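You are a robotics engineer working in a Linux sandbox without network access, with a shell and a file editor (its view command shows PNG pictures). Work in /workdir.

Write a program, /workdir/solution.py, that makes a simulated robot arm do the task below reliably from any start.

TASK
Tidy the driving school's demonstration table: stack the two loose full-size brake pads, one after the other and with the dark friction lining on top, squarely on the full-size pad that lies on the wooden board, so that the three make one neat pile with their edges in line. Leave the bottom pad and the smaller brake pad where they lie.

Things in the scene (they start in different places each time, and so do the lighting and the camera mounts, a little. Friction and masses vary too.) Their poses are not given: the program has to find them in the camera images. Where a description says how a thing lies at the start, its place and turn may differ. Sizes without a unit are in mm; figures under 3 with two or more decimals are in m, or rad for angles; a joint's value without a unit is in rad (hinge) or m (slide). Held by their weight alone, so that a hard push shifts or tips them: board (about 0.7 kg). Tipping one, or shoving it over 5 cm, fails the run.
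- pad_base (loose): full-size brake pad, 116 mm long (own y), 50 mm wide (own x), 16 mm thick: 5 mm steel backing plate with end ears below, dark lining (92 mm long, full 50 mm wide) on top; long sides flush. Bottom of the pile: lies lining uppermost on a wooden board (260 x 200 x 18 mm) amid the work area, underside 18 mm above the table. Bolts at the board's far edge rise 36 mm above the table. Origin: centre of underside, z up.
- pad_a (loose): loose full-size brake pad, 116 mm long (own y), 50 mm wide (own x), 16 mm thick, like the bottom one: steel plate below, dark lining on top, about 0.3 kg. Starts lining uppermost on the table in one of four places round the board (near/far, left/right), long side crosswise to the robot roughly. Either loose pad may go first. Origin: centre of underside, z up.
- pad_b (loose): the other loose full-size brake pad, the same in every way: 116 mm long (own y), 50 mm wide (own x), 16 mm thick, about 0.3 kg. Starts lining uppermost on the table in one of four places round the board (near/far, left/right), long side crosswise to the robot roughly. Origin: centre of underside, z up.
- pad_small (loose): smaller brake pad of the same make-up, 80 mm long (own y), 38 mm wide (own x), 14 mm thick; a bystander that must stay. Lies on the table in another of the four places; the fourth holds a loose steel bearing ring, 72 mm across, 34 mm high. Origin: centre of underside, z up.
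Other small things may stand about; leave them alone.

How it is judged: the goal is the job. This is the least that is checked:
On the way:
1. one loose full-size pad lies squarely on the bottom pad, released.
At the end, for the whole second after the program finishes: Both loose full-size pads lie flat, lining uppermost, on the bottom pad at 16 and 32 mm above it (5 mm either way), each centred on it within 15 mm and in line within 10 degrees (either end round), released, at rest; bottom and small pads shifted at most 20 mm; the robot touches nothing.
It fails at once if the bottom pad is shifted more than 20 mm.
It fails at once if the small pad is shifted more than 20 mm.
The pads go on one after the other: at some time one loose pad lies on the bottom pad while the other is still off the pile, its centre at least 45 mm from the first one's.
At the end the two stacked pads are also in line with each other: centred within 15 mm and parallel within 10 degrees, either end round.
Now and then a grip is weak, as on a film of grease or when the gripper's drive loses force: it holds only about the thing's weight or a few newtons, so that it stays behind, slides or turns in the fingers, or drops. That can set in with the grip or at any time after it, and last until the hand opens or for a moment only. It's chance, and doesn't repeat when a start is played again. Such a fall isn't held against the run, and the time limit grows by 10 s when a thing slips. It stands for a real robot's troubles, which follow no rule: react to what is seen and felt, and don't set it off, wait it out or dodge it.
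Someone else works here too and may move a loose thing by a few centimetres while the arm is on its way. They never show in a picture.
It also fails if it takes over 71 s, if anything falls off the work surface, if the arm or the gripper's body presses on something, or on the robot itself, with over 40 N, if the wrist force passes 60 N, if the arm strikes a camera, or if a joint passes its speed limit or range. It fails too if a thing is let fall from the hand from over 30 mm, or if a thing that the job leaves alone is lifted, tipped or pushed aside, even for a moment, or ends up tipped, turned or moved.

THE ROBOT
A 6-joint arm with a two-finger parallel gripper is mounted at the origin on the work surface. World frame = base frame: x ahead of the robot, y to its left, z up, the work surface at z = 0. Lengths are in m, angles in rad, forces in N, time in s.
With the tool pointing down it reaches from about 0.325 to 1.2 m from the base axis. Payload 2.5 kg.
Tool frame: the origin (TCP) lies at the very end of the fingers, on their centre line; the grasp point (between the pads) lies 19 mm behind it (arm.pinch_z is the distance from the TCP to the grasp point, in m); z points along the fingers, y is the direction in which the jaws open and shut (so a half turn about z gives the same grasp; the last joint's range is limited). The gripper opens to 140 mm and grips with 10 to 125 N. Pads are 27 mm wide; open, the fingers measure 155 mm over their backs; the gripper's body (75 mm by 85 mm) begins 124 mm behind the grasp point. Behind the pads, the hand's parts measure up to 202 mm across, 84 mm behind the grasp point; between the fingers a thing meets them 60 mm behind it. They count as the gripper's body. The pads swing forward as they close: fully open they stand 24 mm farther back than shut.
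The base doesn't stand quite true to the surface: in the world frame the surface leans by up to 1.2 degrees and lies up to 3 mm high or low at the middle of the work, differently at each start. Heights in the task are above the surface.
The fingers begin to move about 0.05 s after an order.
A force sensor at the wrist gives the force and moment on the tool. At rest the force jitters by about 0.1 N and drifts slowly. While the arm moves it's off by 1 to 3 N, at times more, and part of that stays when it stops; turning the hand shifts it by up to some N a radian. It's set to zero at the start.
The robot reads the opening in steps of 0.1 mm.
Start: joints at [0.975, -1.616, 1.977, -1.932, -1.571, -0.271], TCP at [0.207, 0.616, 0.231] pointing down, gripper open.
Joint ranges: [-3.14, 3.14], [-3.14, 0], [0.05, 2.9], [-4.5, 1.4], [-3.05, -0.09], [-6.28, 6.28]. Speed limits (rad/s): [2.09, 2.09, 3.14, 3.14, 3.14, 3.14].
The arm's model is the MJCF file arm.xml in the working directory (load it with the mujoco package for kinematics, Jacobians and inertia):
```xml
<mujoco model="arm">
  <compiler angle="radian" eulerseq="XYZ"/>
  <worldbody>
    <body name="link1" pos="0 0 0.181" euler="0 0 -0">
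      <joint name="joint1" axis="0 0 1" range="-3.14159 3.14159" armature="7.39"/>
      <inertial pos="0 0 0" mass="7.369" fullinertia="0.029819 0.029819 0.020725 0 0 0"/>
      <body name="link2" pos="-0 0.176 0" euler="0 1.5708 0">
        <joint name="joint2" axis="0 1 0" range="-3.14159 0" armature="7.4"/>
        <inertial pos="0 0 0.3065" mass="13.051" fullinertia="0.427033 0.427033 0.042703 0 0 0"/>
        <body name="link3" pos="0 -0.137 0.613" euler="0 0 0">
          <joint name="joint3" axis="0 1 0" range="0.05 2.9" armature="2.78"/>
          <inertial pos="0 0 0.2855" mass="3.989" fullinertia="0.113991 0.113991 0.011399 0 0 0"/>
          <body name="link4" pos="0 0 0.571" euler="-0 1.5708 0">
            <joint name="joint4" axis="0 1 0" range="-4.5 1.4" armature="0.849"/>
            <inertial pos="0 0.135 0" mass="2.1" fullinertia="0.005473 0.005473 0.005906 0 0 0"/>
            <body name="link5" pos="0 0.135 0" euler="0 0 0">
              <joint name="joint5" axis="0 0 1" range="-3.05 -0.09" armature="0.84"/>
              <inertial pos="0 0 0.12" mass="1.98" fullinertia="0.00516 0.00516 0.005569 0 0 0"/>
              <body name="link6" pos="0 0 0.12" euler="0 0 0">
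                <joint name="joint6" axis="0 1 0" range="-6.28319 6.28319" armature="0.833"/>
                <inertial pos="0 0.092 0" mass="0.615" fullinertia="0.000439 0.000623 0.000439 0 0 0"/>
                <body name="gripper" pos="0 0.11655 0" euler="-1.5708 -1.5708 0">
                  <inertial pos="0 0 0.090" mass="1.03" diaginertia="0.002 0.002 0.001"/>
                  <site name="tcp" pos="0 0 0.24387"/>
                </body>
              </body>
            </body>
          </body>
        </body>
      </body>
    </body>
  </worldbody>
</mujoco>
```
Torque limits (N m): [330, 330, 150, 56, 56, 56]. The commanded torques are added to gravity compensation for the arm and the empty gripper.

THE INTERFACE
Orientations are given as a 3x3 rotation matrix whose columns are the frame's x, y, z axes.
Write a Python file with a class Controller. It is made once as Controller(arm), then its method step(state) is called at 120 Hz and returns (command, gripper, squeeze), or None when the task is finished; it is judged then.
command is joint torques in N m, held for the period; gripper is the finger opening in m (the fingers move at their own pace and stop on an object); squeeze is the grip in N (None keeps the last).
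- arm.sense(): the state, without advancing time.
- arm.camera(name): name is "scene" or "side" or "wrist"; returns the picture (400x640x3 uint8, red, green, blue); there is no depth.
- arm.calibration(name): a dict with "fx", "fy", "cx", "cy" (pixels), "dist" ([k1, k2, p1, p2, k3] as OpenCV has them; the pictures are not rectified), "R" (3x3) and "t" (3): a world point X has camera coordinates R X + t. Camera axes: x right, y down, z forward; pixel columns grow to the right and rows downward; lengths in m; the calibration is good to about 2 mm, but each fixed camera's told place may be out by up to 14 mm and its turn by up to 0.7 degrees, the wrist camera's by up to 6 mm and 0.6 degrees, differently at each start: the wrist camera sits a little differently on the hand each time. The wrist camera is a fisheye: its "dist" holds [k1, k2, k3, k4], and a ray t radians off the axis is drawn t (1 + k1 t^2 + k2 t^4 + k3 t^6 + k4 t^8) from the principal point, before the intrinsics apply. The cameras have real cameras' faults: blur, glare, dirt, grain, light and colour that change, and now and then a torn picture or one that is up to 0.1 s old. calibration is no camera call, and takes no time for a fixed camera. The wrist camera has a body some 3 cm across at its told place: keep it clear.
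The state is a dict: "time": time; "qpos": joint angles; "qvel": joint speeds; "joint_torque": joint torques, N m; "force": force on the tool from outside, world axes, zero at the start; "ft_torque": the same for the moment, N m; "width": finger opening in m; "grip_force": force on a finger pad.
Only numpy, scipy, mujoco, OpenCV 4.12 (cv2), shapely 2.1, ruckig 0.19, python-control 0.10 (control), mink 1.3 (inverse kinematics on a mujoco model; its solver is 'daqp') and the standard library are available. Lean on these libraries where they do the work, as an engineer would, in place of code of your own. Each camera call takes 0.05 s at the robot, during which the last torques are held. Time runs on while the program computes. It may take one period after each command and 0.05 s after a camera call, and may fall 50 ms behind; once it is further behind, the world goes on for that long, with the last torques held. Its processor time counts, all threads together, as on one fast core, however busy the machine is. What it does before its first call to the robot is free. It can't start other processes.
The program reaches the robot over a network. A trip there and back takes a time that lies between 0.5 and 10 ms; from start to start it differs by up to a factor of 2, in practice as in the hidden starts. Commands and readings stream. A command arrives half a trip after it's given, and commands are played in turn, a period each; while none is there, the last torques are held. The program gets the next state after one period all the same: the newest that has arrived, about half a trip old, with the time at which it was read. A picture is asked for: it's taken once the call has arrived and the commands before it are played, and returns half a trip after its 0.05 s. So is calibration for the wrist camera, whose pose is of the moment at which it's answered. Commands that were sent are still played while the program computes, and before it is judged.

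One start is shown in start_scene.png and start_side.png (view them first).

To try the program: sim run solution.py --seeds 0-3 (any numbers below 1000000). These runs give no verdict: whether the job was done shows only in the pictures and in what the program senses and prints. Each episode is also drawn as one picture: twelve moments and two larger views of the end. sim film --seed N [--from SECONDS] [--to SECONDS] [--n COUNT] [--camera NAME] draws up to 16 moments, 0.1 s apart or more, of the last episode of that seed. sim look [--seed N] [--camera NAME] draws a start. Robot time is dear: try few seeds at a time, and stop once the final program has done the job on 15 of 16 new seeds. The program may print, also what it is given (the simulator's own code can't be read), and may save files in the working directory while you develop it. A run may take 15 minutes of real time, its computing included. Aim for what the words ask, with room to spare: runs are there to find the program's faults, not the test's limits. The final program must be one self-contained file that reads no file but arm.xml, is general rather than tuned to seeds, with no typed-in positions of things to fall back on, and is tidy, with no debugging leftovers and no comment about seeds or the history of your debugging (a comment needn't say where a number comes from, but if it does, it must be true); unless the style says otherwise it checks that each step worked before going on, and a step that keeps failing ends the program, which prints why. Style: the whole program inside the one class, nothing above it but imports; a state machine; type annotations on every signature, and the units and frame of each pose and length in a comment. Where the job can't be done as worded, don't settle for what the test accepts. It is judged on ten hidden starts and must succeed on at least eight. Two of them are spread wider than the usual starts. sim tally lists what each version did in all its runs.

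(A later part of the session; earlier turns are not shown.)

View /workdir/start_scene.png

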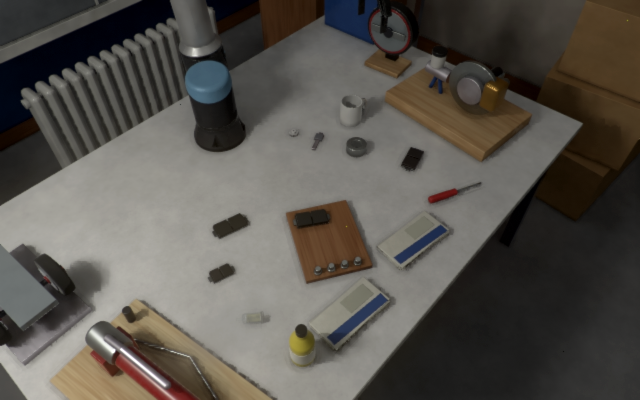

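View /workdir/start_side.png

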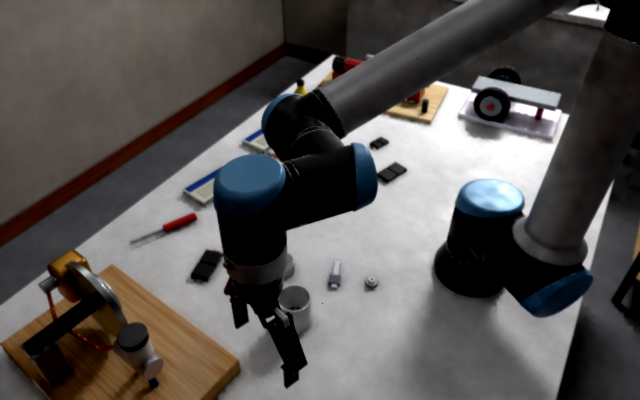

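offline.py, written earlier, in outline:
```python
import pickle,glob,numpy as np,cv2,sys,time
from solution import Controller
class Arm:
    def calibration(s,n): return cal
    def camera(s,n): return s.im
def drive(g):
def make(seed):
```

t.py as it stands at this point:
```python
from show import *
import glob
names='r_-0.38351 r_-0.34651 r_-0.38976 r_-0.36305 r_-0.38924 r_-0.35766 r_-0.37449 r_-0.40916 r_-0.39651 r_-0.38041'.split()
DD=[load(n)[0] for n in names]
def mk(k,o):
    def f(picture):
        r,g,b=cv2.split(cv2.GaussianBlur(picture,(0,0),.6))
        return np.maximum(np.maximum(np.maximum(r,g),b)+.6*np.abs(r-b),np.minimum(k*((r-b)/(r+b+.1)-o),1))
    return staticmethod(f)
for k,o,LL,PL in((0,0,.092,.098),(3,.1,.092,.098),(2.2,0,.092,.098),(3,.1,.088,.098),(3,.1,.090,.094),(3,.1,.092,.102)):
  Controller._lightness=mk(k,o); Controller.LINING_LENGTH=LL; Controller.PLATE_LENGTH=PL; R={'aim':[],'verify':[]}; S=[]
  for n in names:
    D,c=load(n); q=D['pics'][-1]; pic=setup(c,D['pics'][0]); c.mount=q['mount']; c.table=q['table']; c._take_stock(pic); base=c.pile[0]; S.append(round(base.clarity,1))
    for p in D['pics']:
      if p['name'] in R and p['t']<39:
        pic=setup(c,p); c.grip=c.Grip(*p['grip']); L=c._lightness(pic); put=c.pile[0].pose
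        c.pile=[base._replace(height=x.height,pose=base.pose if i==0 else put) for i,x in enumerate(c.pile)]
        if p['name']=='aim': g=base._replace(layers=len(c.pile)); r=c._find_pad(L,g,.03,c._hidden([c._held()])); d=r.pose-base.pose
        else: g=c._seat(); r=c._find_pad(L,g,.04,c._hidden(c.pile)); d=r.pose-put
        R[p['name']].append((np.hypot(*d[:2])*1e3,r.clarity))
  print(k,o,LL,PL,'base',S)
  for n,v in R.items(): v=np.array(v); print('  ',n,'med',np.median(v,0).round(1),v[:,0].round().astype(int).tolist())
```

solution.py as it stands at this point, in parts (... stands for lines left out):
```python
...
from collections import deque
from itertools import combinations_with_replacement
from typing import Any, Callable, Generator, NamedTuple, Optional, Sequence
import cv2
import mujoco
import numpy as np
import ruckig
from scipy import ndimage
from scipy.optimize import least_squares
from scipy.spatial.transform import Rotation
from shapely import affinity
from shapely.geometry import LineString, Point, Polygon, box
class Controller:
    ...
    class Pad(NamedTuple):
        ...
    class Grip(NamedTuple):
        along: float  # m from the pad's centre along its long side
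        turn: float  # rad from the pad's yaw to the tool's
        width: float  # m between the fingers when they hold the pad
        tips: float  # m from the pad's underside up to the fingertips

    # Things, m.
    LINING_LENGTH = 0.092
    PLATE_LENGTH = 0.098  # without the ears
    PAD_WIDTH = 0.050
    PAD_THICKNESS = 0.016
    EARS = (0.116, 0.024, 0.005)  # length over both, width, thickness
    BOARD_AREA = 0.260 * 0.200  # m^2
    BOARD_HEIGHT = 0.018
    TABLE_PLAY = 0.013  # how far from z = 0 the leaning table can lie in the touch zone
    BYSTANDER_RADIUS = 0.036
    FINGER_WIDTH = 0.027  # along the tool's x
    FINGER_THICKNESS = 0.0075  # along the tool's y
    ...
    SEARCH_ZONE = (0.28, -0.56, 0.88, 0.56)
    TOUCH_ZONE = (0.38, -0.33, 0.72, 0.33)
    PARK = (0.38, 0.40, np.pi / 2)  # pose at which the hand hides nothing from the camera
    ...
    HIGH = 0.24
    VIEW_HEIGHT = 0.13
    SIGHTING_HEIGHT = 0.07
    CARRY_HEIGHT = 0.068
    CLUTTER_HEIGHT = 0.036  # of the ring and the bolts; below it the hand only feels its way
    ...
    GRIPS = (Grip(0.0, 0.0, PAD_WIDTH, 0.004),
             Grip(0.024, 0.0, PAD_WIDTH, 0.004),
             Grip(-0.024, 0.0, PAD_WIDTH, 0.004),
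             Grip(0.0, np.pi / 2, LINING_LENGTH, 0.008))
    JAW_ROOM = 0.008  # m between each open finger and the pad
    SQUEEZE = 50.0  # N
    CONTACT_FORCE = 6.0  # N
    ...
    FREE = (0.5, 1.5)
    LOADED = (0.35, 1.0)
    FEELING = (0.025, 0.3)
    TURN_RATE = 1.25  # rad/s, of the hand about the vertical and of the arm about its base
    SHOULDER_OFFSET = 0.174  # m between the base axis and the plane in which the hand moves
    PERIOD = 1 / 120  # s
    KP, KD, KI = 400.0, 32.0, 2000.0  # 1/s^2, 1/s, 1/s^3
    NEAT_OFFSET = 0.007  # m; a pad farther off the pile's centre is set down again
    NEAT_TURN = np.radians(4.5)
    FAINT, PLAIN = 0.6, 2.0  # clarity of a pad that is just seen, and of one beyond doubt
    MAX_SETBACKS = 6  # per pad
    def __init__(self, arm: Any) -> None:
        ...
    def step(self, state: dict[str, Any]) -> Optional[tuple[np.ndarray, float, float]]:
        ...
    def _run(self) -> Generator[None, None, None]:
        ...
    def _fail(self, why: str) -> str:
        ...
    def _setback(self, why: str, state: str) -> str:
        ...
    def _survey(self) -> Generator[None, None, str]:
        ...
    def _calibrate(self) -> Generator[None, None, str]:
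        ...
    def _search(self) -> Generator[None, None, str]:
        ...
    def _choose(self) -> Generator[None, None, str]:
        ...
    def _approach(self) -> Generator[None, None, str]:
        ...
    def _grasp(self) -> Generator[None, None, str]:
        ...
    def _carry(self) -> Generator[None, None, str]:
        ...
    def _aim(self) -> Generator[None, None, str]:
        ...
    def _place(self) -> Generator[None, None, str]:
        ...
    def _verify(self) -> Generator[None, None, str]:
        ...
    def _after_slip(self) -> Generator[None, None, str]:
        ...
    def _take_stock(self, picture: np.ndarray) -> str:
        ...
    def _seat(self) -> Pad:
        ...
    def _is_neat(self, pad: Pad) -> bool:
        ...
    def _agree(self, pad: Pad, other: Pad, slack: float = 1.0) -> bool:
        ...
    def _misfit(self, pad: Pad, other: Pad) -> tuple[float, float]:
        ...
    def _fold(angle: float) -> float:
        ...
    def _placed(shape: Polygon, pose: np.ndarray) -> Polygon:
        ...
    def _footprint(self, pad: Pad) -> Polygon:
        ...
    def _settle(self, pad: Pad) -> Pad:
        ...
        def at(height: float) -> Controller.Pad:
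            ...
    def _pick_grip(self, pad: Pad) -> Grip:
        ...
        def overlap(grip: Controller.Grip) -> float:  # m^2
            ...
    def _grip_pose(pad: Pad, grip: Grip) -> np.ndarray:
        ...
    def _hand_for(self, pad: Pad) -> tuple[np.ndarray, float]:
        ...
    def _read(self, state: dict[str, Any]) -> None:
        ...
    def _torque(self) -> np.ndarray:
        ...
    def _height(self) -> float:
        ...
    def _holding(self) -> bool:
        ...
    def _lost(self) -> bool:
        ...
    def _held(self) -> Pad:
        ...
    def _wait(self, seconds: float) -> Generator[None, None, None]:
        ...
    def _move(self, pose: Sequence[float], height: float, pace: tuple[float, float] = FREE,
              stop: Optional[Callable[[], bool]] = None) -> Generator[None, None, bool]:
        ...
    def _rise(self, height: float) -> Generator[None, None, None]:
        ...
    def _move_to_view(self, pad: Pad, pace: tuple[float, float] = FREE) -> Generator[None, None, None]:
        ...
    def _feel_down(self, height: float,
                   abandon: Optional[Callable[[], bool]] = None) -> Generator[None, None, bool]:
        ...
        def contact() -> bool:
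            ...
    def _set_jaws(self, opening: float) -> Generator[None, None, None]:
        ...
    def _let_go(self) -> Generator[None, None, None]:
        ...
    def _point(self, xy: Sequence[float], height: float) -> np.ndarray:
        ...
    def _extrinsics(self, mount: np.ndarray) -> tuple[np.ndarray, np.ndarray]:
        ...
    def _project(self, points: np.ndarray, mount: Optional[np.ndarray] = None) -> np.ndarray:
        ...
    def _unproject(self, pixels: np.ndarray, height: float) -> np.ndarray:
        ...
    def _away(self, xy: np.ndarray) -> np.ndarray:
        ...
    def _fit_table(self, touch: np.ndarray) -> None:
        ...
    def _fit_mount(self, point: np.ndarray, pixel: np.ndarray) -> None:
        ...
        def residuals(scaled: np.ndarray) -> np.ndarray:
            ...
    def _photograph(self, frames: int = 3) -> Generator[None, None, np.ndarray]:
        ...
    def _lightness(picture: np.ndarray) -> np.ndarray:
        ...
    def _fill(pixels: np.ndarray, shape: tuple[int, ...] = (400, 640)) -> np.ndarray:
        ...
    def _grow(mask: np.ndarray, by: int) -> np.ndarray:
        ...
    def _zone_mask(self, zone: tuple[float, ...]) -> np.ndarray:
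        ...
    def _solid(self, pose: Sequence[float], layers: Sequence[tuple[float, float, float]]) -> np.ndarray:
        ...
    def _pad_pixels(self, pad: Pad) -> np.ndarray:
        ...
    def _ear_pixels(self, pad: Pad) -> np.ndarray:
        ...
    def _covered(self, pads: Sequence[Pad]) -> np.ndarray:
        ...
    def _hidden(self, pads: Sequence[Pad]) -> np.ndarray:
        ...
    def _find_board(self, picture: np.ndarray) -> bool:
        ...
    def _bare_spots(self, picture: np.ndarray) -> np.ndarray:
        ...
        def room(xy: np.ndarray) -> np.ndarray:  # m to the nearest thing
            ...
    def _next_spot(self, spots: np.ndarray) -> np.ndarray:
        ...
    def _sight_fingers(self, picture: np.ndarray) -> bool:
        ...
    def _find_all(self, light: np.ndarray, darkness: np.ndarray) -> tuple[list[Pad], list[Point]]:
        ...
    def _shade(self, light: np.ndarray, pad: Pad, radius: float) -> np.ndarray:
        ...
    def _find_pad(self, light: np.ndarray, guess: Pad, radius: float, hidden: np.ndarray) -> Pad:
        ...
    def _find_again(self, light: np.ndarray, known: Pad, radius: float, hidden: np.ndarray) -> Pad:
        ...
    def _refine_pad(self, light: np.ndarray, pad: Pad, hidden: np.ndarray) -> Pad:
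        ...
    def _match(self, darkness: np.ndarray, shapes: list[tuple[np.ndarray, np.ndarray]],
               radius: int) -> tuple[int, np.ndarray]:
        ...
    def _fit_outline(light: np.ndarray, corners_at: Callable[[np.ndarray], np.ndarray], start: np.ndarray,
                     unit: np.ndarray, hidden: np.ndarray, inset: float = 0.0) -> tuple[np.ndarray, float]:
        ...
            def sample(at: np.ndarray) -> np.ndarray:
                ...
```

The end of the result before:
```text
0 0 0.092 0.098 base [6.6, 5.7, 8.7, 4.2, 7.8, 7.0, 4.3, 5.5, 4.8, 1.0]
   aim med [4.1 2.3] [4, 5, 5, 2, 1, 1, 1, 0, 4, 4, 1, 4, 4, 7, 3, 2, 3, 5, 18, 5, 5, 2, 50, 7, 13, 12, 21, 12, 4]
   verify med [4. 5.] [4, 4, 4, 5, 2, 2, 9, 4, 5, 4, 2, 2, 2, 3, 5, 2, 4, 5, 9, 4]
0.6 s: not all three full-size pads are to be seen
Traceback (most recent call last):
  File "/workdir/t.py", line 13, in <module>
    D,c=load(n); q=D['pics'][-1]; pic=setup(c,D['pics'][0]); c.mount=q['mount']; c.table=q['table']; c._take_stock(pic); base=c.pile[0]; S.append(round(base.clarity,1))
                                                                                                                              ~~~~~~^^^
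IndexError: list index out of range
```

```bash
cd /workdir; sed -i 's/c._take_stock(pic); base=c.pile\[0\]/c._take_stock(pic)\n    if not c.pile: print("FAIL",n); continue\n    base=c.pile[0]/' t.py; python t.py
```

```text
0 0 0.092 0.098 base [6.6, 5.7, 8.7, 4.2, 7.8, 7.0, 4.3, 5.5, 4.8, 1.0]
   aim med [4.1 2.3] [4, 5, 5, 2, 1, 1, 1, 0, 4, 4, 1, 4, 4, 7, 3, 2, 3, 5, 18, 5, 5, 2, 50, 7, 13, 12, 21, 12, 4]
   verify med [4. 5.] [4, 4, 4, 5, 2, 2, 9, 4, 5, 4, 2, 2, 2, 3, 5, 2, 4, 5, 9, 4]
0.6 s: not all three full-size pads are to be seen
FAIL r_-0.38976
3 0.1 0.092 0.098 base [7.1, 5.7, 4.6, 6.1, 7.5, 4.1, 5.5, 4.8, 1.0]
   aim med [4.7 1.8] [5, 4, 5, 2, 2, 2, 8, 10, 1, 0, 6, 18, 3, 2, 4, 5, 18, 5, 5, 2, 50, 7, 13, 12, 21, 12, 4]
   verify med [3.8 5.1] [3, 4, 5, 5, 9, 8, 4, 3, 2, 1, 3, 3, 5, 2, 4, 5, 9, 4]
0.6 s: not all three full-size pads are to be seen
FAIL r_-0.38976
2.2 0 0.092 0.098 base [7.0, 5.7, 4.7, 3.1, 7.5, 3.8, 5.4, 4.8, 1.0]
   aim med [5.  1.7] [5, 5, 5, 2, 1, 1, 10, 24, 2, 2, 6, 19, 7, 3, 1, 5, 18, 5, 5, 2, 50, 7, 13, 12, 21, 12, 4]
   verify med [3.8 4.4] [3, 3, 4, 5, 10, 9, 5, 3, 2, 0, 8, 3, 5, 2, 4, 4, 9, 4]
0.6 s: not all three full-size pads are to be seen
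FAIL r_-0.38976
3 0.1 0.088 0.098 base [7.2, 5.9, 4.6, 6.4, 7.5, 4.1, 5.5, 4.6, 1.0]
   aim med [8.1 1.6] [6, 5, 5, 20, 0, 0, 5, 10, 2, 2, 6, 19, 3, 3, 9, 7, 17, 8, 9, 3, 52, 13, 13, 12, 22, 22, 12]
   verify med [4.5 5.1] [6, 6, 2, 6, 5, 5, 3, 4, 2, 2, 2, 4, 6, 5, 4, 8, 13, 3]
0.6 s: not all three full-size pads are to be seen
FAIL r_-0.38976
3 0.1 0.09 0.094 base [7.1, 5.4, 4.7, 7.2, 7.5, 4.1, 5.3, 4.5, 1.0]
   aim med [7.6 1.7] [8, 6, 8, 5, 1, 1, 4, 12, 4, 2, 6, 18, 9, 2, 15, 6, 17, 6, 8, 6, 53, 10, 12, 13, 21, 12, 1]
   verify med [4.5 5.3] [4, 5, 6, 6, 5, 4, 5, 4, 1, 1, 2, 4, 6, 4, 2, 7, 21, 35]
0.6 s: not all three full-size pads are to be seen
FAIL r_-0.38976
3 0.1 0.092 0.102 base [7.2, 5.6, 4.4, 5.8, 7.2, 4.1, 5.4, 4.7, 1.0]
   aim med [4.3 1.3] [2, 1, 2, 19, 5, 5, 3, 18, 0, 1, 5, 18, 4, 2, 4, 3, 21, 3, 4, 3, 32, 12, 13, 13, 21, 21, 1]
   verify med [3.3 4.7] [2, 3, 4, 3, 9, 9, 2, 2, 2, 1, 9, 3, 4, 2, 3, 4, 10, 4]
```

```bash
cd /workdir; sed -i 's/^for k,o,LL,PL in .*/for k,o,LL,PL in ((0,0,.092,.100),(0,0,.092,.102),(0,0,.092,.105),(0,0,.095,.102)):/' t.py; python t.py
```

```text
0 0 0.092 0.098 base [6.6, 5.7, 8.7, 4.2, 7.8, 7.0, 4.3, 5.5, 4.8, 1.0]
   aim med [4.1 2.3] [4, 5, 5, 2, 1, 1, 1, 0, 4, 4, 1, 4, 4, 7, 3, 2, 3, 5, 18, 5, 5, 2, 50, 7, 13, 12, 21, 12, 4]
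   verify med [4. 5.] [4, 4, 4, 5, 2, 2, 9, 4, 5, 4, 2, 2, 2, 3, 5, 2, 4, 5, 9, 4]
0.6 s: not all three full-size pads are to be seen
FAIL r_-0.38976
3 0.1 0.092 0.098 base [7.1, 5.7, 4.6, 6.1, 7.5, 4.1, 5.5, 4.8, 1.0]
   aim med [4.7 1.8] [5, 4, 5, 2, 2, 2, 8, 10, 1, 0, 6, 18, 3, 2, 4, 5, 18, 5, 5, 2, 50, 7, 13, 12, 21, 12, 4]
   verify med [3.8 5.1] [3, 4, 5, 5, 9, 8, 4, 3, 2, 1, 3, 3, 5, 2, 4, 5, 9, 4]
0.6 s: not all three full-size pads are to be seen
FAIL r_-0.38976
2.2 0 0.092 0.098 base [7.0, 5.7, 4.7, 3.1, 7.5, 3.8, 5.4, 4.8, 1.0]
   aim med [5.  1.7] [5, 5, 5, 2, 1, 1, 10, 24, 2, 2, 6, 19, 7, 3, 1, 5, 18, 5, 5, 2, 50, 7, 13, 12, 21, 12, 4]
   verify med [3.8 4.4] [3, 3, 4, 5, 10, 9, 5, 3, 2, 0, 8, 3, 5, 2, 4, 4, 9, 4]
0.6 s: not all three full-size pads are to be seen
FAIL r_-0.38976
3 0.1 0.088 0.098 base [7.2, 5.9, 4.6, 6.4, 7.5, 4.1, 5.5, 4.6, 1.0]
   aim med [8.1 1.6] [6, 5, 5, 20, 0, 0, 5, 10, 2, 2, 6, 19, 3, 3, 9, 7, 17, 8, 9, 3, 52, 13, 13, 12, 22, 22, 12]
   verify med [4.5 5.1] [6, 6, 2, 6, 5, 5, 3, 4, 2, 2, 2, 4, 6, 5, 4, 8, 13, 3]
0.6 s: not all three full-size pads are to be seen
FAIL r_-0.38976
3 0.1 0.09 0.094 base [7.1, 5.4, 4.7, 7.2, 7.5, 4.1, 5.3, 4.5, 1.0]
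   aim med [7.6 1.7] [8, 6, 8, 5, 1, 1, 4, 12, 4, 2, 6, 18, 9, 2, 15, 6, 17, 6, 8, 6, 53, 10, 12, 13, 21, 12, 1]
   verify med [4.5 5.3] [4, 5, 6, 6, 5, 4, 5, 4, 1, 1, 2, 4, 6, 4, 2, 7, 21, 35]
0.6 s: not all three full-size pads are to be seen
FAIL r_-0.38976
3 0.1 0.092 0.102 base [7.2, 5.6, 4.4, 5.8, 7.2, 4.1, 5.4, 4.7, 1.0]
   aim med [4.3 1.3] [2, 1, 2, 19, 5, 5, 3, 18, 0, 1, 5, 18, 4, 2, 4, 3, 21, 3, 4, 3, 32, 12, 13, 13, 21, 21, 1]
   verify med [3.3 4.7] [2, 3, 4, 3, 9, 9, 2, 2, 2, 1, 9, 3, 4, 2, 3, 4, 10, 4]
```

```bash
cd /workdir; python - <<'E'
import re
t=open('t.py').read(); t=re.sub(r"for k,o,LL,PL in .*\n","for k,o,LL,PL in ((0,0,.092,.100),(0,0,.092,.102),(0,0,.092,.105),(0,0,.095,.102)):\n",t); open('t.py','w').write(t)
E
python t.py
```

```text
0 0 0.092 0.098 base [6.6, 5.7, 8.7, 4.2, 7.8, 7.0, 4.3, 5.5, 4.8, 1.0]
   aim med [4.1 2.3] [4, 5, 5, 2, 1, 1, 1, 0, 4, 4, 1, 4, 4, 7, 3, 2, 3, 5, 18, 5, 5, 2, 50, 7, 13, 12, 21, 12, 4]
   verify med [4. 5.] [4, 4, 4, 5, 2, 2, 9, 4, 5, 4, 2, 2, 2, 3, 5, 2, 4, 5, 9, 4]
0.6 s: not all three full-size pads are to be seen
FAIL r_-0.38976
3 0.1 0.092 0.098 base [7.1, 5.7, 4.6, 6.1, 7.5, 4.1, 5.5, 4.8, 1.0]
   aim med [4.7 1.8] [5, 4, 5, 2, 2, 2, 8, 10, 1, 0, 6, 18, 3, 2, 4, 5, 18, 5, 5, 2, 50, 7, 13, 12, 21, 12, 4]
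   verify med [3.8 5.1] [3, 4, 5, 5, 9, 8, 4, 3, 2, 1, 3, 3, 5, 2, 4, 5, 9, 4]
0.6 s: not all three full-size pads are to be seen
FAIL r_-0.38976
2.2 0 0.092 0.098 base [7.0, 5.7, 4.7, 3.1, 7.5, 3.8, 5.4, 4.8, 1.0]
   aim med [5.  1.7] [5, 5, 5, 2, 1, 1, 10, 24, 2, 2, 6, 19, 7, 3, 1, 5, 18, 5, 5, 2, 50, 7, 13, 12, 21, 12, 4]
   verify med [3.8 4.4] [3, 3, 4, 5, 10, 9, 5, 3, 2, 0, 8, 3, 5, 2, 4, 4, 9, 4]
0.6 s: not all three full-size pads are to be seen
FAIL r_-0.38976
3 0.1 0.088 0.098 base [7.2, 5.9, 4.6, 6.4, 7.5, 4.1, 5.5, 4.6, 1.0]
   aim med [8.1 1.6] [6, 5, 5, 20, 0, 0, 5, 10, 2, 2, 6, 19, 3, 3, 9, 7, 17, 8, 9, 3, 52, 13, 13, 12, 22, 22, 12]
   verify med [4.5 5.1] [6, 6, 2, 6, 5, 5, 3, 4, 2, 2, 2, 4, 6, 5, 4, 8, 13, 3]
0.6 s: not all three full-size pads are to be seen
FAIL r_-0.38976
3 0.1 0.09 0.094 base [7.1, 5.4, 4.7, 7.2, 7.5, 4.1, 5.3, 4.5, 1.0]
   aim med [7.6 1.7] [8, 6, 8, 5, 1, 1, 4, 12, 4, 2, 6, 18, 9, 2, 15, 6, 17, 6, 8, 6, 53, 10, 12, 13, 21, 12, 1]
   verify med [4.5 5.3] [4, 5, 6, 6, 5, 4, 5, 4, 1, 1, 2, 4, 6, 4, 2, 7, 21, 35]
0.6 s: not all three full-size pads are to be seen
FAIL r_-0.38976
3 0.1 0.092 0.102 base [7.2, 5.6, 4.4, 5.8, 7.2, 4.1, 5.4, 4.7, 1.0]
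   aim med [4.3 1.3] [2, 1, 2, 19, 5, 5, 3, 18, 0, 1, 5, 18, 4, 2, 4, 3, 21, 3, 4, 3, 32, 12, 13, 13, 21, 21, 1]
   verify med [3.3 4.7] [2, 3, 4, 3, 9, 9, 2, 2, 2, 1, 9, 3, 4, 2, 3, 4, 10, 4]
```

```bash
cd /workdir; grep -n "LL" t.py | cat -A | cut -c1-200; cp t.py dims.py; python dims.py 2>&1 | tail -14
```

```text
10:for k,o,LL,PL in((0,0,.092,.098),(3,.1,.092,.098),(2.2,0,.092,.098),(3,.1,.088,.098),(3,.1,.090,.094),(3,.1,.092,.102)):$
11:  Controller._lightness=mk(k,o); Controller.LINING_LENGTH=LL; Controller.PLATE_LENGTH=PL; R={'aim':[],'verify':[]}; S=[]$
23:  print(k,o,LL,PL,'base',S)$
FAIL r_-0.38976
3 0.1 0.088 0.098 base [7.2, 5.9, 4.6, 6.4, 7.5, 4.1, 5.5, 4.6, 1.0]
   aim med [8.1 1.6] [6, 5, 5, 20, 0, 0, 5, 10, 2, 2, 6, 19, 3, 3, 9, 7, 17, 8, 9, 3, 52, 13, 13, 12, 22, 22, 12]
   verify med [4.5 5.1] [6, 6, 2, 6, 5, 5, 3, 4, 2, 2, 2, 4, 6, 5, 4, 8, 13, 3]
0.6 s: not all three full-size pads are to be seen
FAIL r_-0.38976
3 0.1 0.09 0.094 base [7.1, 5.4, 4.7, 7.2, 7.5, 4.1, 5.3, 4.5, 1.0]
   aim med [7.6 1.7] [8, 6, 8, 5, 1, 1, 4, 12, 4, 2, 6, 18, 9, 2, 15, 6, 17, 6, 8, 6, 53, 10, 12, 13, 21, 12, 1]
   verify med [4.5 5.3] [4, 5, 6, 6, 5, 4, 5, 4, 1, 1, 2, 4, 6, 4, 2, 7, 21, 35]
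0.6 s: not all three full-size pads are to be seen
FAIL r_-0.38976
3 0.1 0.092 0.102 base [7.2, 5.6, 4.4, 5.8, 7.2, 4.1, 5.4, 4.7, 1.0]
   aim med [4.3 1.3] [2, 1, 2, 19, 5, 5, 3, 18, 0, 1, 5, 18, 4, 2, 4, 3, 21, 3, 4, 3, 32, 12, 13, 13, 21, 21, 1]
   verify med [3.3 4.7] [2, 3, 4, 3, 9, 9, 2, 2, 2, 1, 9, 3, 4, 2, 3, 4, 10, 4]
```

```bash
cd /workdir; sed -i '10s/.*/for k,o,LL,PL in((0,0,.092,.100),(0,0,.092,.102),(0,0,.092,.105),(0,0,.095,.102)):/' dims.py; python dims.py
```

```text
0 0 0.092 0.1 base [6.7, 6.0, 8.6, 4.1, 7.5, 7.0, 4.2, 5.5, 4.8, 1.0]
   aim med [2.7 2.3] [1, 2, 3, 1, 1, 1, 4, 4, 2, 1, 2, 2, 4, 8, 3, 2, 0, 2, 17, 3, 5, 2, 43, 12, 13, 12, 21, 21, 2]
   verify med [3.5 4.8] [4, 4, 4, 4, 2, 2, 11, 4, 3, 3, 2, 2, 1, 3, 4, 2, 3, 5, 13, 4]
0 0 0.092 0.102 base [6.5, 5.6, 8.6, 4.0, 7.2, 7.1, 4.1, 5.4, 4.7, 1.0]
   aim med [3.4 2.3] [1, 1, 2, 19, 2, 1, 5, 6, 1, 1, 3, 3, 5, 6, 3, 2, 5, 3, 21, 3, 4, 3, 32, 12, 13, 13, 21, 21, 1]
   verify med [3.  4.8] [3, 3, 3, 3, 2, 1, 11, 4, 3, 3, 2, 2, 1, 3, 4, 2, 3, 4, 10, 4]
0 0 0.092 0.105 base [6.2, 5.4, 8.4, 4.1, 6.5, 6.9, 4.0, 5.2, 5.1, 1.0]
   aim med [5.7 2.2] [1, 1, 2, 18, 3, 1, 7, 7, 1, 2, 5, 6, 6, 9, 3, 2, 1, 3, 17, 1, 50, 2, 21, 13, 13, 13, 21, 22, 8]
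   verify med [2.5 4.8] [3, 2, 2, 3, 1, 1, 5, 4, 3, 2, 3, 2, 0, 4, 3, 2, 1, 3, 2, 5]
0 0 0.095 0.102 base [6.4, 5.6, 8.6, 4.0, 7.2, 7.0, 4.0, 5.4, 4.8, 1.0]
   aim med [3.5 2.3] [1, 1, 2, 1, 3, 1, 7, 6, 1, 1, 4, 4, 5, 7, 3, 2, 5, 2, 19, 1, 42, 2, 23, 7, 13, 13, 21, 13, 2]
   verify med [2.9 4.9] [3, 2, 3, 3, 0, 3, 7, 4, 2, 2, 3, 2, 5, 3, 3, 1, 2, 4, 5, 5]
```

```bash
cd /workdir; sed -i 's/PLATE_LENGTH = 0.098/PLATE_LENGTH = 0.101/; 1d' solution.py; cat > fuzz.py <<'E'
from offline import *
import mujoco
c,_=make(1); c.elapsed=1/120; rng=np.random.default_rng(0); c.table=np.array([.01,-.015,.002]); bad=0
for k in range(6000):
    mode=rng.integers(4); r=c.reference[0]
    pose=(rng.uniform(.3,.8),rng.uniform(-.45,.45),rng.uniform(-3,3)) if mode<2 else r[[0,1,3]]+(mode==3)*rng.normal(0,1e-4,3)
    h=rng.uniform(0,.24) if rng.random()<.8 else r[2]-c._point(r[:2],0)[2]
    g=c._move(pose,h,[c.FREE,c.LOADED][rng.integers(2)])
    try:
        c.elapsed=rng.uniform(.02,1.); next(g,None)
        if rng.random()<.7: c.elapsed=10; drive(g)
    except Exception as e: bad+=1; print(str(e)[:150]); c.reference[1:]=0
print('bad',bad)
E
python fuzz.py | tail -5; python offline.py | grep -vc choose; cat solution.py
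```

```text
bad 0
0
from collections import deque
from itertools import combinations_with_replacement
from typing import Any, Callable, Generator, NamedTuple, Optional, Sequence

import cv2
import mujoco
import numpy as np
import ruckig
from scipy import ndimage
from scipy.optimize import least_squares
from scipy.spatial.transform import Rotation
from shapely import affinity
from shapely.geometry import LineString, Point, Polygon, box


class Controller:
    """State machine that builds the pile, guided by the scene camera and by touch.

    survey -> calibrate -> approach -> grasp -> carry -> aim -> place -> verify -> choose -> ... -> done
    A pad that is missed, lost or set down badly is found again by search or verify.

    Each state is a generator that yields once per control period and returns the name of the
    next state. The scene camera is the only one used: the wrist camera is black in some light
    and the side camera is dazzled. Its mounting error is measured from the robot's own
    fingertips, and the table's lean by touching it.

    Units are m, rad, s and N; px are pixels of the scene camera as (column, row).
    pose:   (x, y, yaw) in the world frame; yaw is that of a pad's long side or of the tool's x.
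    height: m above the table's surface.
    """

    class Pad(NamedTuple):
        pose: np.ndarray  # (x, y, yaw), world frame
        height: float  # of its underside, m above the table
        clarity: float = 0.0  # how well the picture showed a full-size pad there
        layers: int = 1  # more for a pile taken as one solid

    class Grip(NamedTuple):
        along: float  # m from the pad's centre along its long side
        turn: float  # rad from the pad's yaw to the tool's
        width: float  # m between the fingers when they hold the pad
        tips: float  # m from the pad's underside up to the fingertips

    # Things, m.
    LINING_LENGTH = 0.092
    PLATE_LENGTH = 0.101  # without the ears
    PAD_WIDTH = 0.050
    PAD_THICKNESS = 0.016
    EARS = (0.116, 0.024, 0.005)  # length over both, width, thickness
    BOARD_AREA = 0.260 * 0.200  # m^2
    BOARD_HEIGHT = 0.018
    TABLE_PLAY = 0.013  # how far from z = 0 the leaning table can lie in the touch zone
    BYSTANDER_RADIUS = 0.036
    FINGER_WIDTH = 0.027  # along the tool's x
    FINGER_THICKNESS = 0.0075  # along the tool's y

    # Regions, world frame: (x min, y min, x max, y max), m.
    SEARCH_ZONE = (0.28, -0.56, 0.88, 0.56)
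    TOUCH_ZONE = (0.38, -0.33, 0.72, 0.33)
    PARK = (0.38, 0.40, np.pi / 2)  # pose at which the hand hides nothing from the camera

    # TCP heights, m above the table.
    HIGH = 0.24
    VIEW_HEIGHT = 0.13
    SIGHTING_HEIGHT = 0.07
    CARRY_HEIGHT = 0.068
    CLUTTER_HEIGHT = 0.036  # of the ring and the bolts; below it the hand only feels its way

    # Grips in order of preference: across the middle, across nearer an end, end to end.
    GRIPS = (Grip(0.0, 0.0, PAD_WIDTH, 0.004),
             Grip(0.024, 0.0, PAD_WIDTH, 0.004),
             Grip(-0.024, 0.0, PAD_WIDTH, 0.004),
             Grip(0.0, np.pi / 2, LINING_LENGTH, 0.008))
    JAW_ROOM = 0.008  # m between each open finger and the pad
    SQUEEZE = 50.0  # N
    CONTACT_FORCE = 6.0  # N

    # Motion: (speed m/s, acceleration m/s^2).
    FREE = (0.5, 1.5)
    LOADED = (0.35, 1.0)
    FEELING = (0.025, 0.3)
    TURN_RATE = 1.25  # rad/s, of the hand about the vertical and of the arm about its base
    SHOULDER_OFFSET = 0.174  # m between the base axis and the plane in which the hand moves
    PERIOD = 1 / 120  # s
    KP, KD, KI = 400.0, 32.0, 2000.0  # 1/s^2, 1/s, 1/s^3

    NEAT_OFFSET = 0.007  # m; a pad farther off the pile's centre is set down again
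    NEAT_TURN = np.radians(4.5)
    FAINT, PLAIN = 0.6, 2.0  # clarity of a pad that is just seen, and of one beyond doubt
    MAX_SETBACKS = 6  # per pad

    def __init__(self, arm: Any) -> None:
        cv2.setNumThreads(1)
        self.arm = arm
        self.model = mujoco.MjModel.from_xml_path("arm.xml")
        self.model.opt.gravity[:] = 0.0  # the robot compensates gravity itself
        self.data = mujoco.MjData(self.model)
        self.planner = ruckig.Ruckig(6)

        self.sensed: dict[str, Any] = {}
        self.tcp = np.zeros(3)  # m, world frame
        self.elapsed = 0.0  # s of trajectory time since the previous step
        # Rows: value, rate and acceleration of the TCP's reference
        # (x, y, z, yaw, table slope along x, table slope along y), world frame.
        self.reference = np.zeros((3, 6))
        self.integral = np.zeros(6)  # N m
        self.lift_force: deque[float] = deque(maxlen=24)  # latest world z forces, N
        self.opening = 0.0  # m

        self.told = arm.calibration("scene")
        self.intrinsics = np.array([[self.told["fx"], 0.0, self.told["cx"]],
                                    [0.0, self.told["fy"], self.told["cy"]], [0.0, 0.0, 1.0]])
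        self.mount = np.zeros(6)  # correction to the told pose: rotation vector, shift; camera frame
        self.sightings: list[tuple[np.ndarray, np.ndarray]] = []  # (world point m, px)
        self.touches: list[np.ndarray] = []  # points of the table, m, world frame
        self.table = np.zeros(3)  # its surface is z = table . (x, y, 1), world frame

        self.first_picture = np.zeros((0, 0, 3), np.float32)
        self.clutter = np.zeros((400, 640), bool)  # mask of the dark things that are not full-size pads
        self.board = Polygon()  # m, world frame
        self.bystanders: list[Point] = []  # centres of things to keep clear of: m, world frame
        self.pile: list[Controller.Pad] = []  # from the bottom up
        self.loose: list[Controller.Pad] = []
        self.target = self.Pad(np.zeros(3), 0.0)
        self.grip = self.GRIPS[0]
        self.blocked: list[Controller.Grip] = []  # grips that failed on the target as it lies
        self.setbacks = 0
        self.machine = self._run()

    def step(self, state: dict[str, Any]) -> Optional[tuple[np.ndarray, float, float]]:
        self._read(state)
        try:
            next(self.machine)
        except StopIteration:
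            return None
        return self._torque(), self.opening, self.SQUEEZE

    # ------------------------------------------------------------------ states

    def _run(self) -> Generator[None, None, None]:
        states = {"survey": self._survey, "calibrate": self._calibrate, "choose": self._choose,
                  "approach": self._approach, "grasp": self._grasp, "carry": self._carry,
                  "aim": self._aim, "place": self._place, "verify": self._verify, "search": self._search}
        state = "survey"
        while state not in ("done", "failed"):
            state = yield from states[state]()
        yield from self._rise(self.VIEW_HEIGHT)

    def _fail(self, why: str) -> str:
        print(f"{self.sensed['time']:.1f} s: giving up: {why}")
        return "failed"

    def _setback(self, why: str, state: str) -> str:
        """Go on with `state` after a step that did not work, unless too many have not."""
        self.setbacks += 1
        if self.setbacks > self.MAX_SETBACKS:
            return self._fail(f"too many setbacks with one pad, the last: {why}")
        print(f"{self.sensed['time']:.1f} s: {why}")
        return state

    def _survey(self) -> Generator[None, None, str]:
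        """Photograph the table while the arm is still out of the way."""
        self.first_picture = yield from self._photograph(5)
        if not self._find_board(self.first_picture):
            return self._setback("the board is not to be seen", "survey")
        return "calibrate"

    def _calibrate(self) -> Generator[None, None, str]:
        """At three bare spots, sight the shut fingers and then touch the table with them."""
        bare_spots = self._bare_spots(self.first_picture)
        travel_height = self.HIGH * 0.75
        while len(self.touches) < 3:
            if not len(bare_spots):
                return self._fail("too few bare spots at which to measure the table")
            spot = self._next_spot(bare_spots)
            bare_spots = bare_spots[np.linalg.norm(bare_spots[:, :2] - spot, axis=1) > 15]
            xy = self._unproject(spot, 0.0)[0]
            away = self._away(xy)
            yaw = np.arctan2(away[1], away[0]) + np.pi / 2  # broad side to the camera
            yield from self._move((*xy, yaw), travel_height)
            yield from self._move((*xy, yaw), self.SIGHTING_HEIGHT)
            travel_height = self.SIGHTING_HEIGHT
            picture = yield from self._photograph()
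            touched = False
            if self._sight_fingers(picture):
                yield from self._move((*self._unproject(spot, 0.0)[0], yaw), 0.024)
                touched = yield from self._feel_down(-0.025)
            if touched and abs(self.tcp[2]) < self.TABLE_PLAY:
                self._fit_table(self.tcp)
            elif self._setback("could not measure the table here", "calibrate") == "failed":
                return "failed"
            yield from self._rise(self.SIGHTING_HEIGHT)
        self.setbacks = 0
        return self._take_stock(self.first_picture)

    def _search(self) -> Generator[None, None, str]:
        """Move the arm out of the picture and find the pads afresh."""
        yield from self._rise(self.VIEW_HEIGHT)
        yield from self._move(self.PARK, self.HIGH)
        picture = yield from self._photograph()
        return self._take_stock(picture)

    def _choose(self) -> Generator[None, None, str]:
        """Take the loose pad nearest to the pile next."""
        yield
        if len(self.pile) == 3:
            print(f"{self.sensed['time']:.1f} s: the pile is complete")
            return "done"
        if not self.loose:
            return self._setback("a loose pad is unaccounted for", "search")
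        self.loose.sort(key=lambda pad: self._misfit(pad, self.pile[0])[0])
        self.target = self.loose.pop(0)
        return "approach"

    def _approach(self) -> Generator[None, None, str]:
        """Stop beside the target and look again, as it may have been moved."""
        self.opening = self.PAD_WIDTH + 2 * self.JAW_ROOM
        yield from self._move_to_view(self.target)
        light = self._lightness((yield from self._photograph()))
        pad = self._find_again(light, self.target, 0.06, self._hidden(self.pile + self.loose))
        if pad.clarity < self.FAINT:
            return self._setback("the pad is not where it was expected", "search")
        moved, _ = self._misfit(pad, self.target)
        self.target = self._settle(pad)
        if moved > self.JAW_ROOM:
            self.blocked = []
        if self._is_neat(self.target):
            return "verify"
        if moved > 0.030:  # far enough for the hand to hide part of it
            return self._setback(f"the pad has moved by {moved * 1e3:.0f} mm", "approach")
        return "grasp"

    def _grasp(self) -> Generator[None, None, str]:
        """Lower the open fingers round the target and shut them."""
        self.grip = self._pick_grip(self.target)
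        self.blocked.append(self.grip)  # until it has worked
        self.opening = self.grip.width + 2 * self.JAW_ROOM
        pose, height = self._hand_for(self.target)
        yield from self._move(pose, max(height + 0.04, self.CARRY_HEIGHT))
        yield from self._move(pose, max(height + 0.02, self.CLUTTER_HEIGHT))
        if (yield from self._feel_down(height)):
            if self._height() > height + 0.006:
                yield from self._rise(self.CARRY_HEIGHT)
                return self._setback("the fingers came down on something", "approach")
            yield from self._rise(self._height() + 0.004)
        yield from self._set_jaws(self.grip.width - 0.03)
        if not self._holding():
            found = self.sensed["width"]
            yield from self._let_go()
            return self._setback(f"the fingers shut on {found * 1e3:.0f} mm", "approach")
        self.blocked = []
        return "carry"

    def _carry(self) -> Generator[None, None, str]:
        """Bring the pad over the pile, low, so that it cannot fall far."""
        pose, height = self._hand_for(self._seat())
        for goal in (self.reference[0, [0, 1, 3]], pose):
            if (yield from self._move(goal, max(height + 0.024, self.CARRY_HEIGHT), self.LOADED, self._lost)):
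                return (yield from self._after_slip())
        return "aim"

    def _aim(self) -> Generator[None, None, str]:
        """Check that the pile is still under the hand; if in doubt, step back for a full view."""
        known = self.pile[0]._replace(layers=len(self.pile))
        light = self._lightness((yield from self._photograph()))
        seen = self._find_again(light, known, 0.03, self._hidden([self._held()]))
        if self._lost():
            return (yield from self._after_slip())
        if seen.clarity > 0.0 and self._agree(seen, known, 1.5):
            return "place"

        yield from self._move_to_view(known, self.LOADED)
        light = self._lightness((yield from self._photograph()))
        if self._lost():
            return (yield from self._after_slip())
        seen = self._find_again(light, known, 0.06, self._hidden([self._held()]))
        if not self._agree(seen, known):
            if seen.clarity < self.FAINT:
                return self._setback("the pile is not to be seen", "aim")
            self.pile = [pad._replace(pose=seen.pose) for pad in self.pile]
        pose, height = self._hand_for(self._seat())
        if (yield from self._move(pose, height + 0.03, self.LOADED, self._lost)):
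            return (yield from self._after_slip())
        return "place"

    def _place(self) -> Generator[None, None, str]:
        """Lower the pad until the pile bears it, and let go."""
        pose, height = self._hand_for(self._seat())
        yield from self._move(pose, height + 0.015, self.LOADED)
        yield from self._feel_down(height - 0.008, self._lost)
        if self._lost():
            return (yield from self._after_slip())
        yield from self._let_go()
        return "verify"

    def _verify(self) -> Generator[None, None, str]:
        """Check that the pad lies squarely on the pile."""
        seat = self._seat()
        yield from self._move_to_view(seat)
        light = self._lightness((yield from self._photograph()))
        pad = self._find_again(light, seat, 0.04, self._hidden(self.pile))
        if pad.clarity < self.FAINT:
            return self._setback("the pad is not on the pile", "search")
        self.target = self._settle(pad)
        if not self._is_neat(self.target):
            offset, turn = self._misfit(pad, seat)
            return self._setback(f"the pad lies {offset * 1e3:.0f} mm and {np.degrees(turn):.0f} deg off", "grasp")
        self.pile.append(self.target)
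        self.setbacks = 0
        return "choose"

    def _after_slip(self) -> Generator[None, None, str]:
        """Expect the lost pad below the hand, and draw the hand clear."""
< truncated lines 316-663 >
... a pad's ears, which may look dark or bright."""
        length, width, thickness = self.EARS
        top = pad.height + (pad.layers - 1) * self.PAD_THICKNESS + thickness
        return self._project(self._solid(pad.pose, [(length, width, pad.height), (length, width, top)]))

    def _covered(self, pads: Sequence[Pad]) -> np.ndarray:
        """Mask of the pixels taken up by `pads` and by the clutter."""
        mask = self.clutter.copy()
        for pad in pads:
            mask |= self._fill(self._pad_pixels(pad)) | self._fill(self._ear_pixels(pad))
        return mask

    def _hidden(self, pads: Sequence[Pad]) -> np.ndarray:
        """Mask of the pixels taken up by `pads`, by the clutter and by the hand where it now is."""
        width, height = self.sensed["width"], self._height()
        hand = self._solid(np.r_[self.tcp[:2], self.reference[0, 3]],
                           [(0.032, width + 0.02, height), (0.05, width + 0.13, height + 0.10),
                            (0.12, 0.14, height + 0.35)])
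        return self._covered(pads) | self._fill(self._project(hand))

    def _find_board(self, picture: np.ndarray) -> bool:
        """Set the board's outline from the brown patch that is nearest to it in size."""
        smooth = cv2.GaussianBlur(picture, (0, 0), 1.0)
        brown = (smooth[..., 0] - smooth[..., 2] > 0.12) & self._zone_mask(self.SEARCH_ZONE)
        brown = cv2.morphologyEx(brown.astype(np.uint8), cv2.MORPH_OPEN, np.ones((5, 5), np.uint8))
        contours, _ = cv2.findContours(brown, cv2.RETR_EXTERNAL, cv2.CHAIN_APPROX_SIMPLE)
        outlines = [Polygon(self._unproject(contour, self.BOARD_HEIGHT * 0.75)).minimum_rotated_rectangle
                    for contour in contours if cv2.contourArea(contour) > 500]
        outlines = [outline for outline in outlines if 0.7 < outline.area / self.BOARD_AREA < 1.5]
        if outlines:
            self.board = min(outlines, key=lambda outline: outline.distance(box(*self.TOUCH_ZONE).centroid))
        return bool(outlines)

    def _bare_spots(self, picture: np.ndarray) -> np.ndarray:
        """Rows (column px, row px, room m): spots with bare table round them and behind hovering fingers."""
        smooth = cv2.GaussianBlur(picture, (0, 0), 1.2)
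        grey = smooth.mean(axis=2)
        surround = cv2.medianBlur(np.clip(grey * 128, 0, 255).astype(np.uint8), 41) / 128
        edges = ndimage.gaussian_gradient_magnitude(grey, 1.0)  # a pale thing shows only by these
        grain = np.median(edges[self._zone_mask(self.TOUCH_ZONE)])
        bare = ((np.abs(grey - surround) < 0.1) & (np.abs(smooth[..., 0] - smooth[..., 2]) < 0.12)
                & (edges < max(0.009, 3.0 * grain)))
        cell = 0.005  # m
        x_min, y_min, x_max, y_max = box(*self.TOUCH_ZONE).buffer(0.16).bounds
        xs, ys = np.meshgrid(np.arange(x_min, x_max, cell), np.arange(y_min, y_max, cell), indexing="ij")
        pixels = self._project(np.c_[xs.ravel(), ys.ravel(), np.zeros(xs.size)])
        bare_map = ndimage.map_coordinates(bare.astype(np.uint8), pixels.T[::-1], order=0).reshape(xs.shape)
        room_map = ndimage.distance_transform_edt(bare_map) * cell

        def room(xy: np.ndarray) -> np.ndarray:  # m to the nearest thing
            return ndimage.map_coordinates(room_map, ((xy - (x_min, y_min)) / cell).T, order=1)

        zone = self.TOUCH_ZONE
        spots = np.mgrid[zone[0]:zone[2]:0.015, zone[1]:zone[3]:0.015].reshape(2, -1).T
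        behind = self._unproject(self._project(np.c_[spots, np.full(len(spots), self.SIGHTING_HEIGHT + 0.015)]), 0.0)
        margin = np.minimum(room(spots), room(behind) + 0.025)
        return np.c_[self._project(np.c_[spots, np.zeros(len(spots))]), margin][margin > 0.04]

    def _next_spot(self, spots: np.ndarray) -> np.ndarray:
        """The spot (px) to touch next: of a wide triangle's untouched corners, the one nearest the hand."""
        xy = self._unproject(spots[:, :2], 0.0)
        done = [touch[:2] for touch in self.touches]
        for least in np.arange(0.09, 0.03, -0.005):  # as roomy as leaves them well spread
            usable = np.flatnonzero(spots[:, 2] > least)
            if len(usable):
                rim = usable[cv2.convexHull(xy[usable].astype(np.float32), returnPoints=False).ravel()]
                area, corners = max((Polygon([*done, *xy[list(corners)]]).area, corners)
                                    for corners in combinations_with_replacement(rim, 3 - len(done)))
                if area > 0.06:  # m^2
                    break
        return spots[min(corners, key=lambda index: np.linalg.norm(xy[index] - self.tcp[:2])), :2]

    def _sight_fingers(self, picture: np.ndarray) -> bool:
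        """Find the shut fingers, which darken the first picture, and correct the camera by them."""
        light = self._lightness(picture) / np.maximum(self._lightness(self.first_picture), 0.3)
        pose, height = np.r_[self.tcp[:2], self.reference[0, 3]], self._height()
        section = (self.FINGER_WIDTH, 2 * self.FINGER_THICKNESS + self.sensed["width"])
        corners = self._project(self._solid(pose, [(*section, height), (*section, height + 0.06)]))
        linkage = self._project(self._solid(pose, [(0.1, 0.0, height + 0.05), (0.1, 0.0, height + 0.2)]))
        darkness = np.clip((0.72 - light) / 0.1, -1.0, 1.0)
        _, shift = self._match(darkness, [(corners, linkage)], 6 if self.sightings else 15)
        shift, support = self._fit_outline(light, lambda by: corners + by, shift, np.ones(2),
                                           self._fill(linkage + shift))
        if support < 0.7:
            return False
        self._fit_mount(self.tcp, self._project(self.tcp)[0] + shift)
        return True

    def _find_all(self, light: np.ndarray, darkness: np.ndarray) -> tuple[list[Pad], list[Point]]:
        """Likely full-size pads off the pile, clearest first, and the centres (m) of all dark things."""
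        hidden = self._covered(self.pile)
        dark = cv2.GaussianBlur(darkness * ~hidden, (0, 0), 4.5)
        peaks = (dark == cv2.dilate(dark, np.ones((13, 13), np.uint8))) & (dark > 0.12)
        pixels = np.argwhere(peaks & self._zone_mask(self.SEARCH_ZONE))
        pads, patches = [], []
        for row, column in sorted(pixels, key=lambda pixel: -dark[tuple(pixel)])[:14]:
            if hidden[row, column]:
                continue
            xy = self._unproject(np.array([column, row]), self.PAD_THICKNESS / 2)[0]
            if dark[row, column] > 0.3:
                patches.append(Point(xy))
            pad = self._find_pad(light, self._settle(self.Pad(np.r_[xy, 0.0], 0.0)), 0.03, hidden)
            if pad.clarity > self.FAINT:
                pads.append(self._settle(pad))
                hidden |= self._covered([pad])
        return sorted(pads, key=lambda pad: -pad.clarity), patches

    def _shade(self, light: np.ndarray, pad: Pad, radius: float) -> np.ndarray:
        """The picture scaled to 0 on a pad that lies within `radius` (m) of `pad` and 1 beside it."""
        middle = pad.height + pad.layers * self.PAD_THICKNESS / 2
        near, around = (self._fill(self._project(self._solid(pad.pose, [(side, side, middle)])))
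                        for side in (2 * radius, 0.16))
        black, white = np.percentile(light[near], 8), np.percentile(light[around], 75)
        return (light - black) / max(white - black, 0.1)

    def _find_pad(self, light: np.ndarray, guess: Pad, radius: float, hidden: np.ndarray) -> Pad:
        """The most pad-like patch at any yaw within `radius` (m) of `guess`; see its clarity."""
        middle = guess.height + guess.layers * self.PAD_THICKNESS / 2
        centre = self._point(guess.pose[:2], middle)
        rotation, shift = self._extrinsics(self.mount)
        reach = round(radius * self.told["fx"] / (rotation @ centre + shift)[2])  # px
        turned = [guess._replace(pose=guess.pose + (0.0, 0.0, turn)) for turn in np.radians(np.arange(-90, 90, 6))]
        darkness = np.clip((0.35 - self._shade(light, guess, radius)) / 0.2, -1.0, 1.0) * ~hidden
        index, slide = self._match(darkness, [(self._pad_pixels(pad), self._ear_pixels(pad)) for pad in turned], reach)
        xy = self._unproject(self._project(centre) + slide, middle)[0]
        return self._refine_pad(light, guess._replace(pose=np.r_[xy, turned[index].pose[2]]), hidden)

    def _find_again(self, light: np.ndarray, known: Pad, radius: float, hidden: np.ndarray) -> Pad:
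        """Like _find_pad, but in a poor picture the pad's edges at the known place count as finding it.

        In haze a shadow can look more like a pad than the pad does.
        """
        pad = self._find_pad(light, known, radius, hidden)
        if pad.clarity < self.PLAIN:
            fit = self._refine_pad(light, known, hidden)
            if self._agree(fit, known, 1.5) and fit.clarity > max(pad.clarity, self.FAINT) / 3:
                return known._replace(clarity=self.FAINT)
        return pad

    def _refine_pad(self, light: np.ndarray, pad: Pad, hidden: np.ndarray) -> Pad:
        """Fit a roughly known pad to its edges and rate how clearly it shows."""
        # Shadows are lighter than a pad: cutting off at half shade removes their edges, and
        # draws the pad's own edges inward.
        shade = np.minimum(self._shade(light, pad, 0.03), 0.5)
        for _ in range(2):
            ears = self._fill(self._ear_pixels(pad)) & ~self._fill(self._pad_pixels(pad))
            pose, support = self._fit_outline(shade, lambda pose: self._pad_pixels(pad._replace(pose=pose)),
                                              pad.pose, np.array([0.003, 0.003, 0.1]), hidden | ears, inset=0.8)
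            pad = pad._replace(pose=pose)

        # A pad is evenly dark all over, and plainly lighter things lie all round it.
        shape = self._fill(self._pad_pixels(pad))
        rim = light[self._grow(shape, 3) & ~self._grow(shape | ears | hidden, 1)]
        if np.count_nonzero(shape & ~hidden & (shade < 0.5)) < 30 or len(rim) < 20:
            return pad._replace(clarity=0.0)
        darker, lighter = np.percentile(light[~self._grow(~shape, 1)], (20, 80))
        clarity = (np.percentile(rim, 25) - lighter) / (lighter - darker + 0.1) * (0.5 + support)
        return pad._replace(clarity=float(clarity))

    def _match(self, darkness: np.ndarray, shapes: list[tuple[np.ndarray, np.ndarray]],
               radius: int) -> tuple[int, np.ndarray]:
        """Which shape, at which shift (px, up to `radius`), best covers a dark patch and no more.

        `darkness` runs from -1 to 1. A shape is the corners (px) of a dark convex body and those
        of an adjoining part that may be of any shade.
        """
        corners = np.vstack([body for body, _ in shapes])
        origin = np.floor(corners.min(axis=0)).astype(int) - 4
        size = np.ceil(corners.max(axis=0)).astype(int) + 5 - origin
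        window = cv2.getRectSubPix(darkness.astype(np.float32), (size + 2 * radius).tolist(),
                                   (origin + (size - 1) / 2).tolist())
        matches = []
        for body, adjoining in shapes:
            inside = self._fill(body - origin, size[::-1])
            rim = self._grow(inside, 2) & ~inside & ~self._fill(adjoining - origin, size[::-1])
            scores = cv2.matchTemplate(window, (inside - 0.5 * rim).astype(np.float32), cv2.TM_CCORR)
            matches.append(cv2.minMaxLoc(scores)[1::2])  # (best score, its place)
        best = int(np.argmax([score for score, _ in matches]))
        return best, np.array(matches[best][1], float) - radius

    @staticmethod
    def _fit_outline(light: np.ndarray, corners_at: Callable[[np.ndarray], np.ndarray], start: np.ndarray,
                     unit: np.ndarray, hidden: np.ndarray, inset: float = 0.0) -> tuple[np.ndarray, float]:
        """Fit the outline of a dark convex solid to the picture's edges, to a fraction of a pixel.

        `corners_at` maps parameters to its corners (px); `unit` is a change of each that moves
        them by about a pixel. Edges are expected `inset` px inside the outline. Returns the
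        parameters and the share of the visible outline that lies on an edge.
        """
        offsets = np.arange(-3.0, 3.01, 0.25)  # px along the outward normal
        unseen = cv2.dilate(hidden.astype(np.uint8), np.ones((3, 3), np.uint8))
        values, support = np.array(start, float), 0.0
        for _ in range(3):
            corners = corners_at(values)
            hull = cv2.convexHull(corners.astype(np.float32), returnPoints=False).ravel()
            blend, normals = [], []
            for a, b in zip(hull, np.roll(hull, -1)):
                side = corners[b] - corners[a]
                length = np.linalg.norm(side)
                for share in np.arange(1.5, length - 1.4) / max(length, 1.0):
                    blend.append((1 - share) * np.eye(len(corners))[a] + share * np.eye(len(corners))[b])
                    normals.append((side[1] / length, -side[0] / length))
            blend, normals = np.array(blend), np.array(normals)
            points = blend @ corners
            shown = ndimage.map_coordinates(unseen, (points + normals).T[::-1], order=0, cval=1) == 0
            if shown.sum() < 12:
                return values, 0.0
            blend, normals, points = blend[shown], normals[shown], points[shown]

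            def sample(at: np.ndarray) -> np.ndarray:
                probes = points[:, None] + (at - inset)[None, :, None] * normals[:, None]
                return ndimage.map_coordinates(light, (probes[..., 1], probes[..., 0]), order=1)

            slope = sample(offsets + 0.75) - sample(offsets - 0.75)
            peak = np.argmax(slope * np.exp(-(offsets / 4) ** 2), axis=1)
            strength = slope[np.arange(len(peak)), peak]
            crest = np.maximum(slope - 0.6 * strength[:, None], 1e-9) * (np.abs(offsets - offsets[peak, None]) < 1.6)
            gaps = crest @ offsets / crest.sum(axis=1)
            weight = np.clip(strength / max(np.percentile(strength, 75), 0.06), 0.0, 1.0)
            motion = np.stack([np.sum(blend @ (corners_at(values + step) - corners) * normals, axis=1)
                               for step in np.diag(unit)] + [np.ones(len(gaps))], axis=1)
            # The last unknown is how far blur and shadow push all edges outward.
            stiffness = np.diag([0.1] * len(unit) + [0.7])
            system = np.vstack([weight[:, None] * motion, stiffness])
            wanted = np.r_[weight * gaps, np.zeros(len(stiffness))]
            change = least_squares(lambda x: system @ x - wanted, np.zeros(len(stiffness)),
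                                   jac=lambda x: system.copy(), loss="cauchy", f_scale=0.4, xtol=1e-3).x
            values = values + change[:-1] * unit
            support = float(np.mean((np.abs(motion[:, :-1] @ change[:-1] + np.clip(change[-1], -0.4, 1.0) - gaps) < 0.9) & (weight > 0.35)))
        return values, support
```

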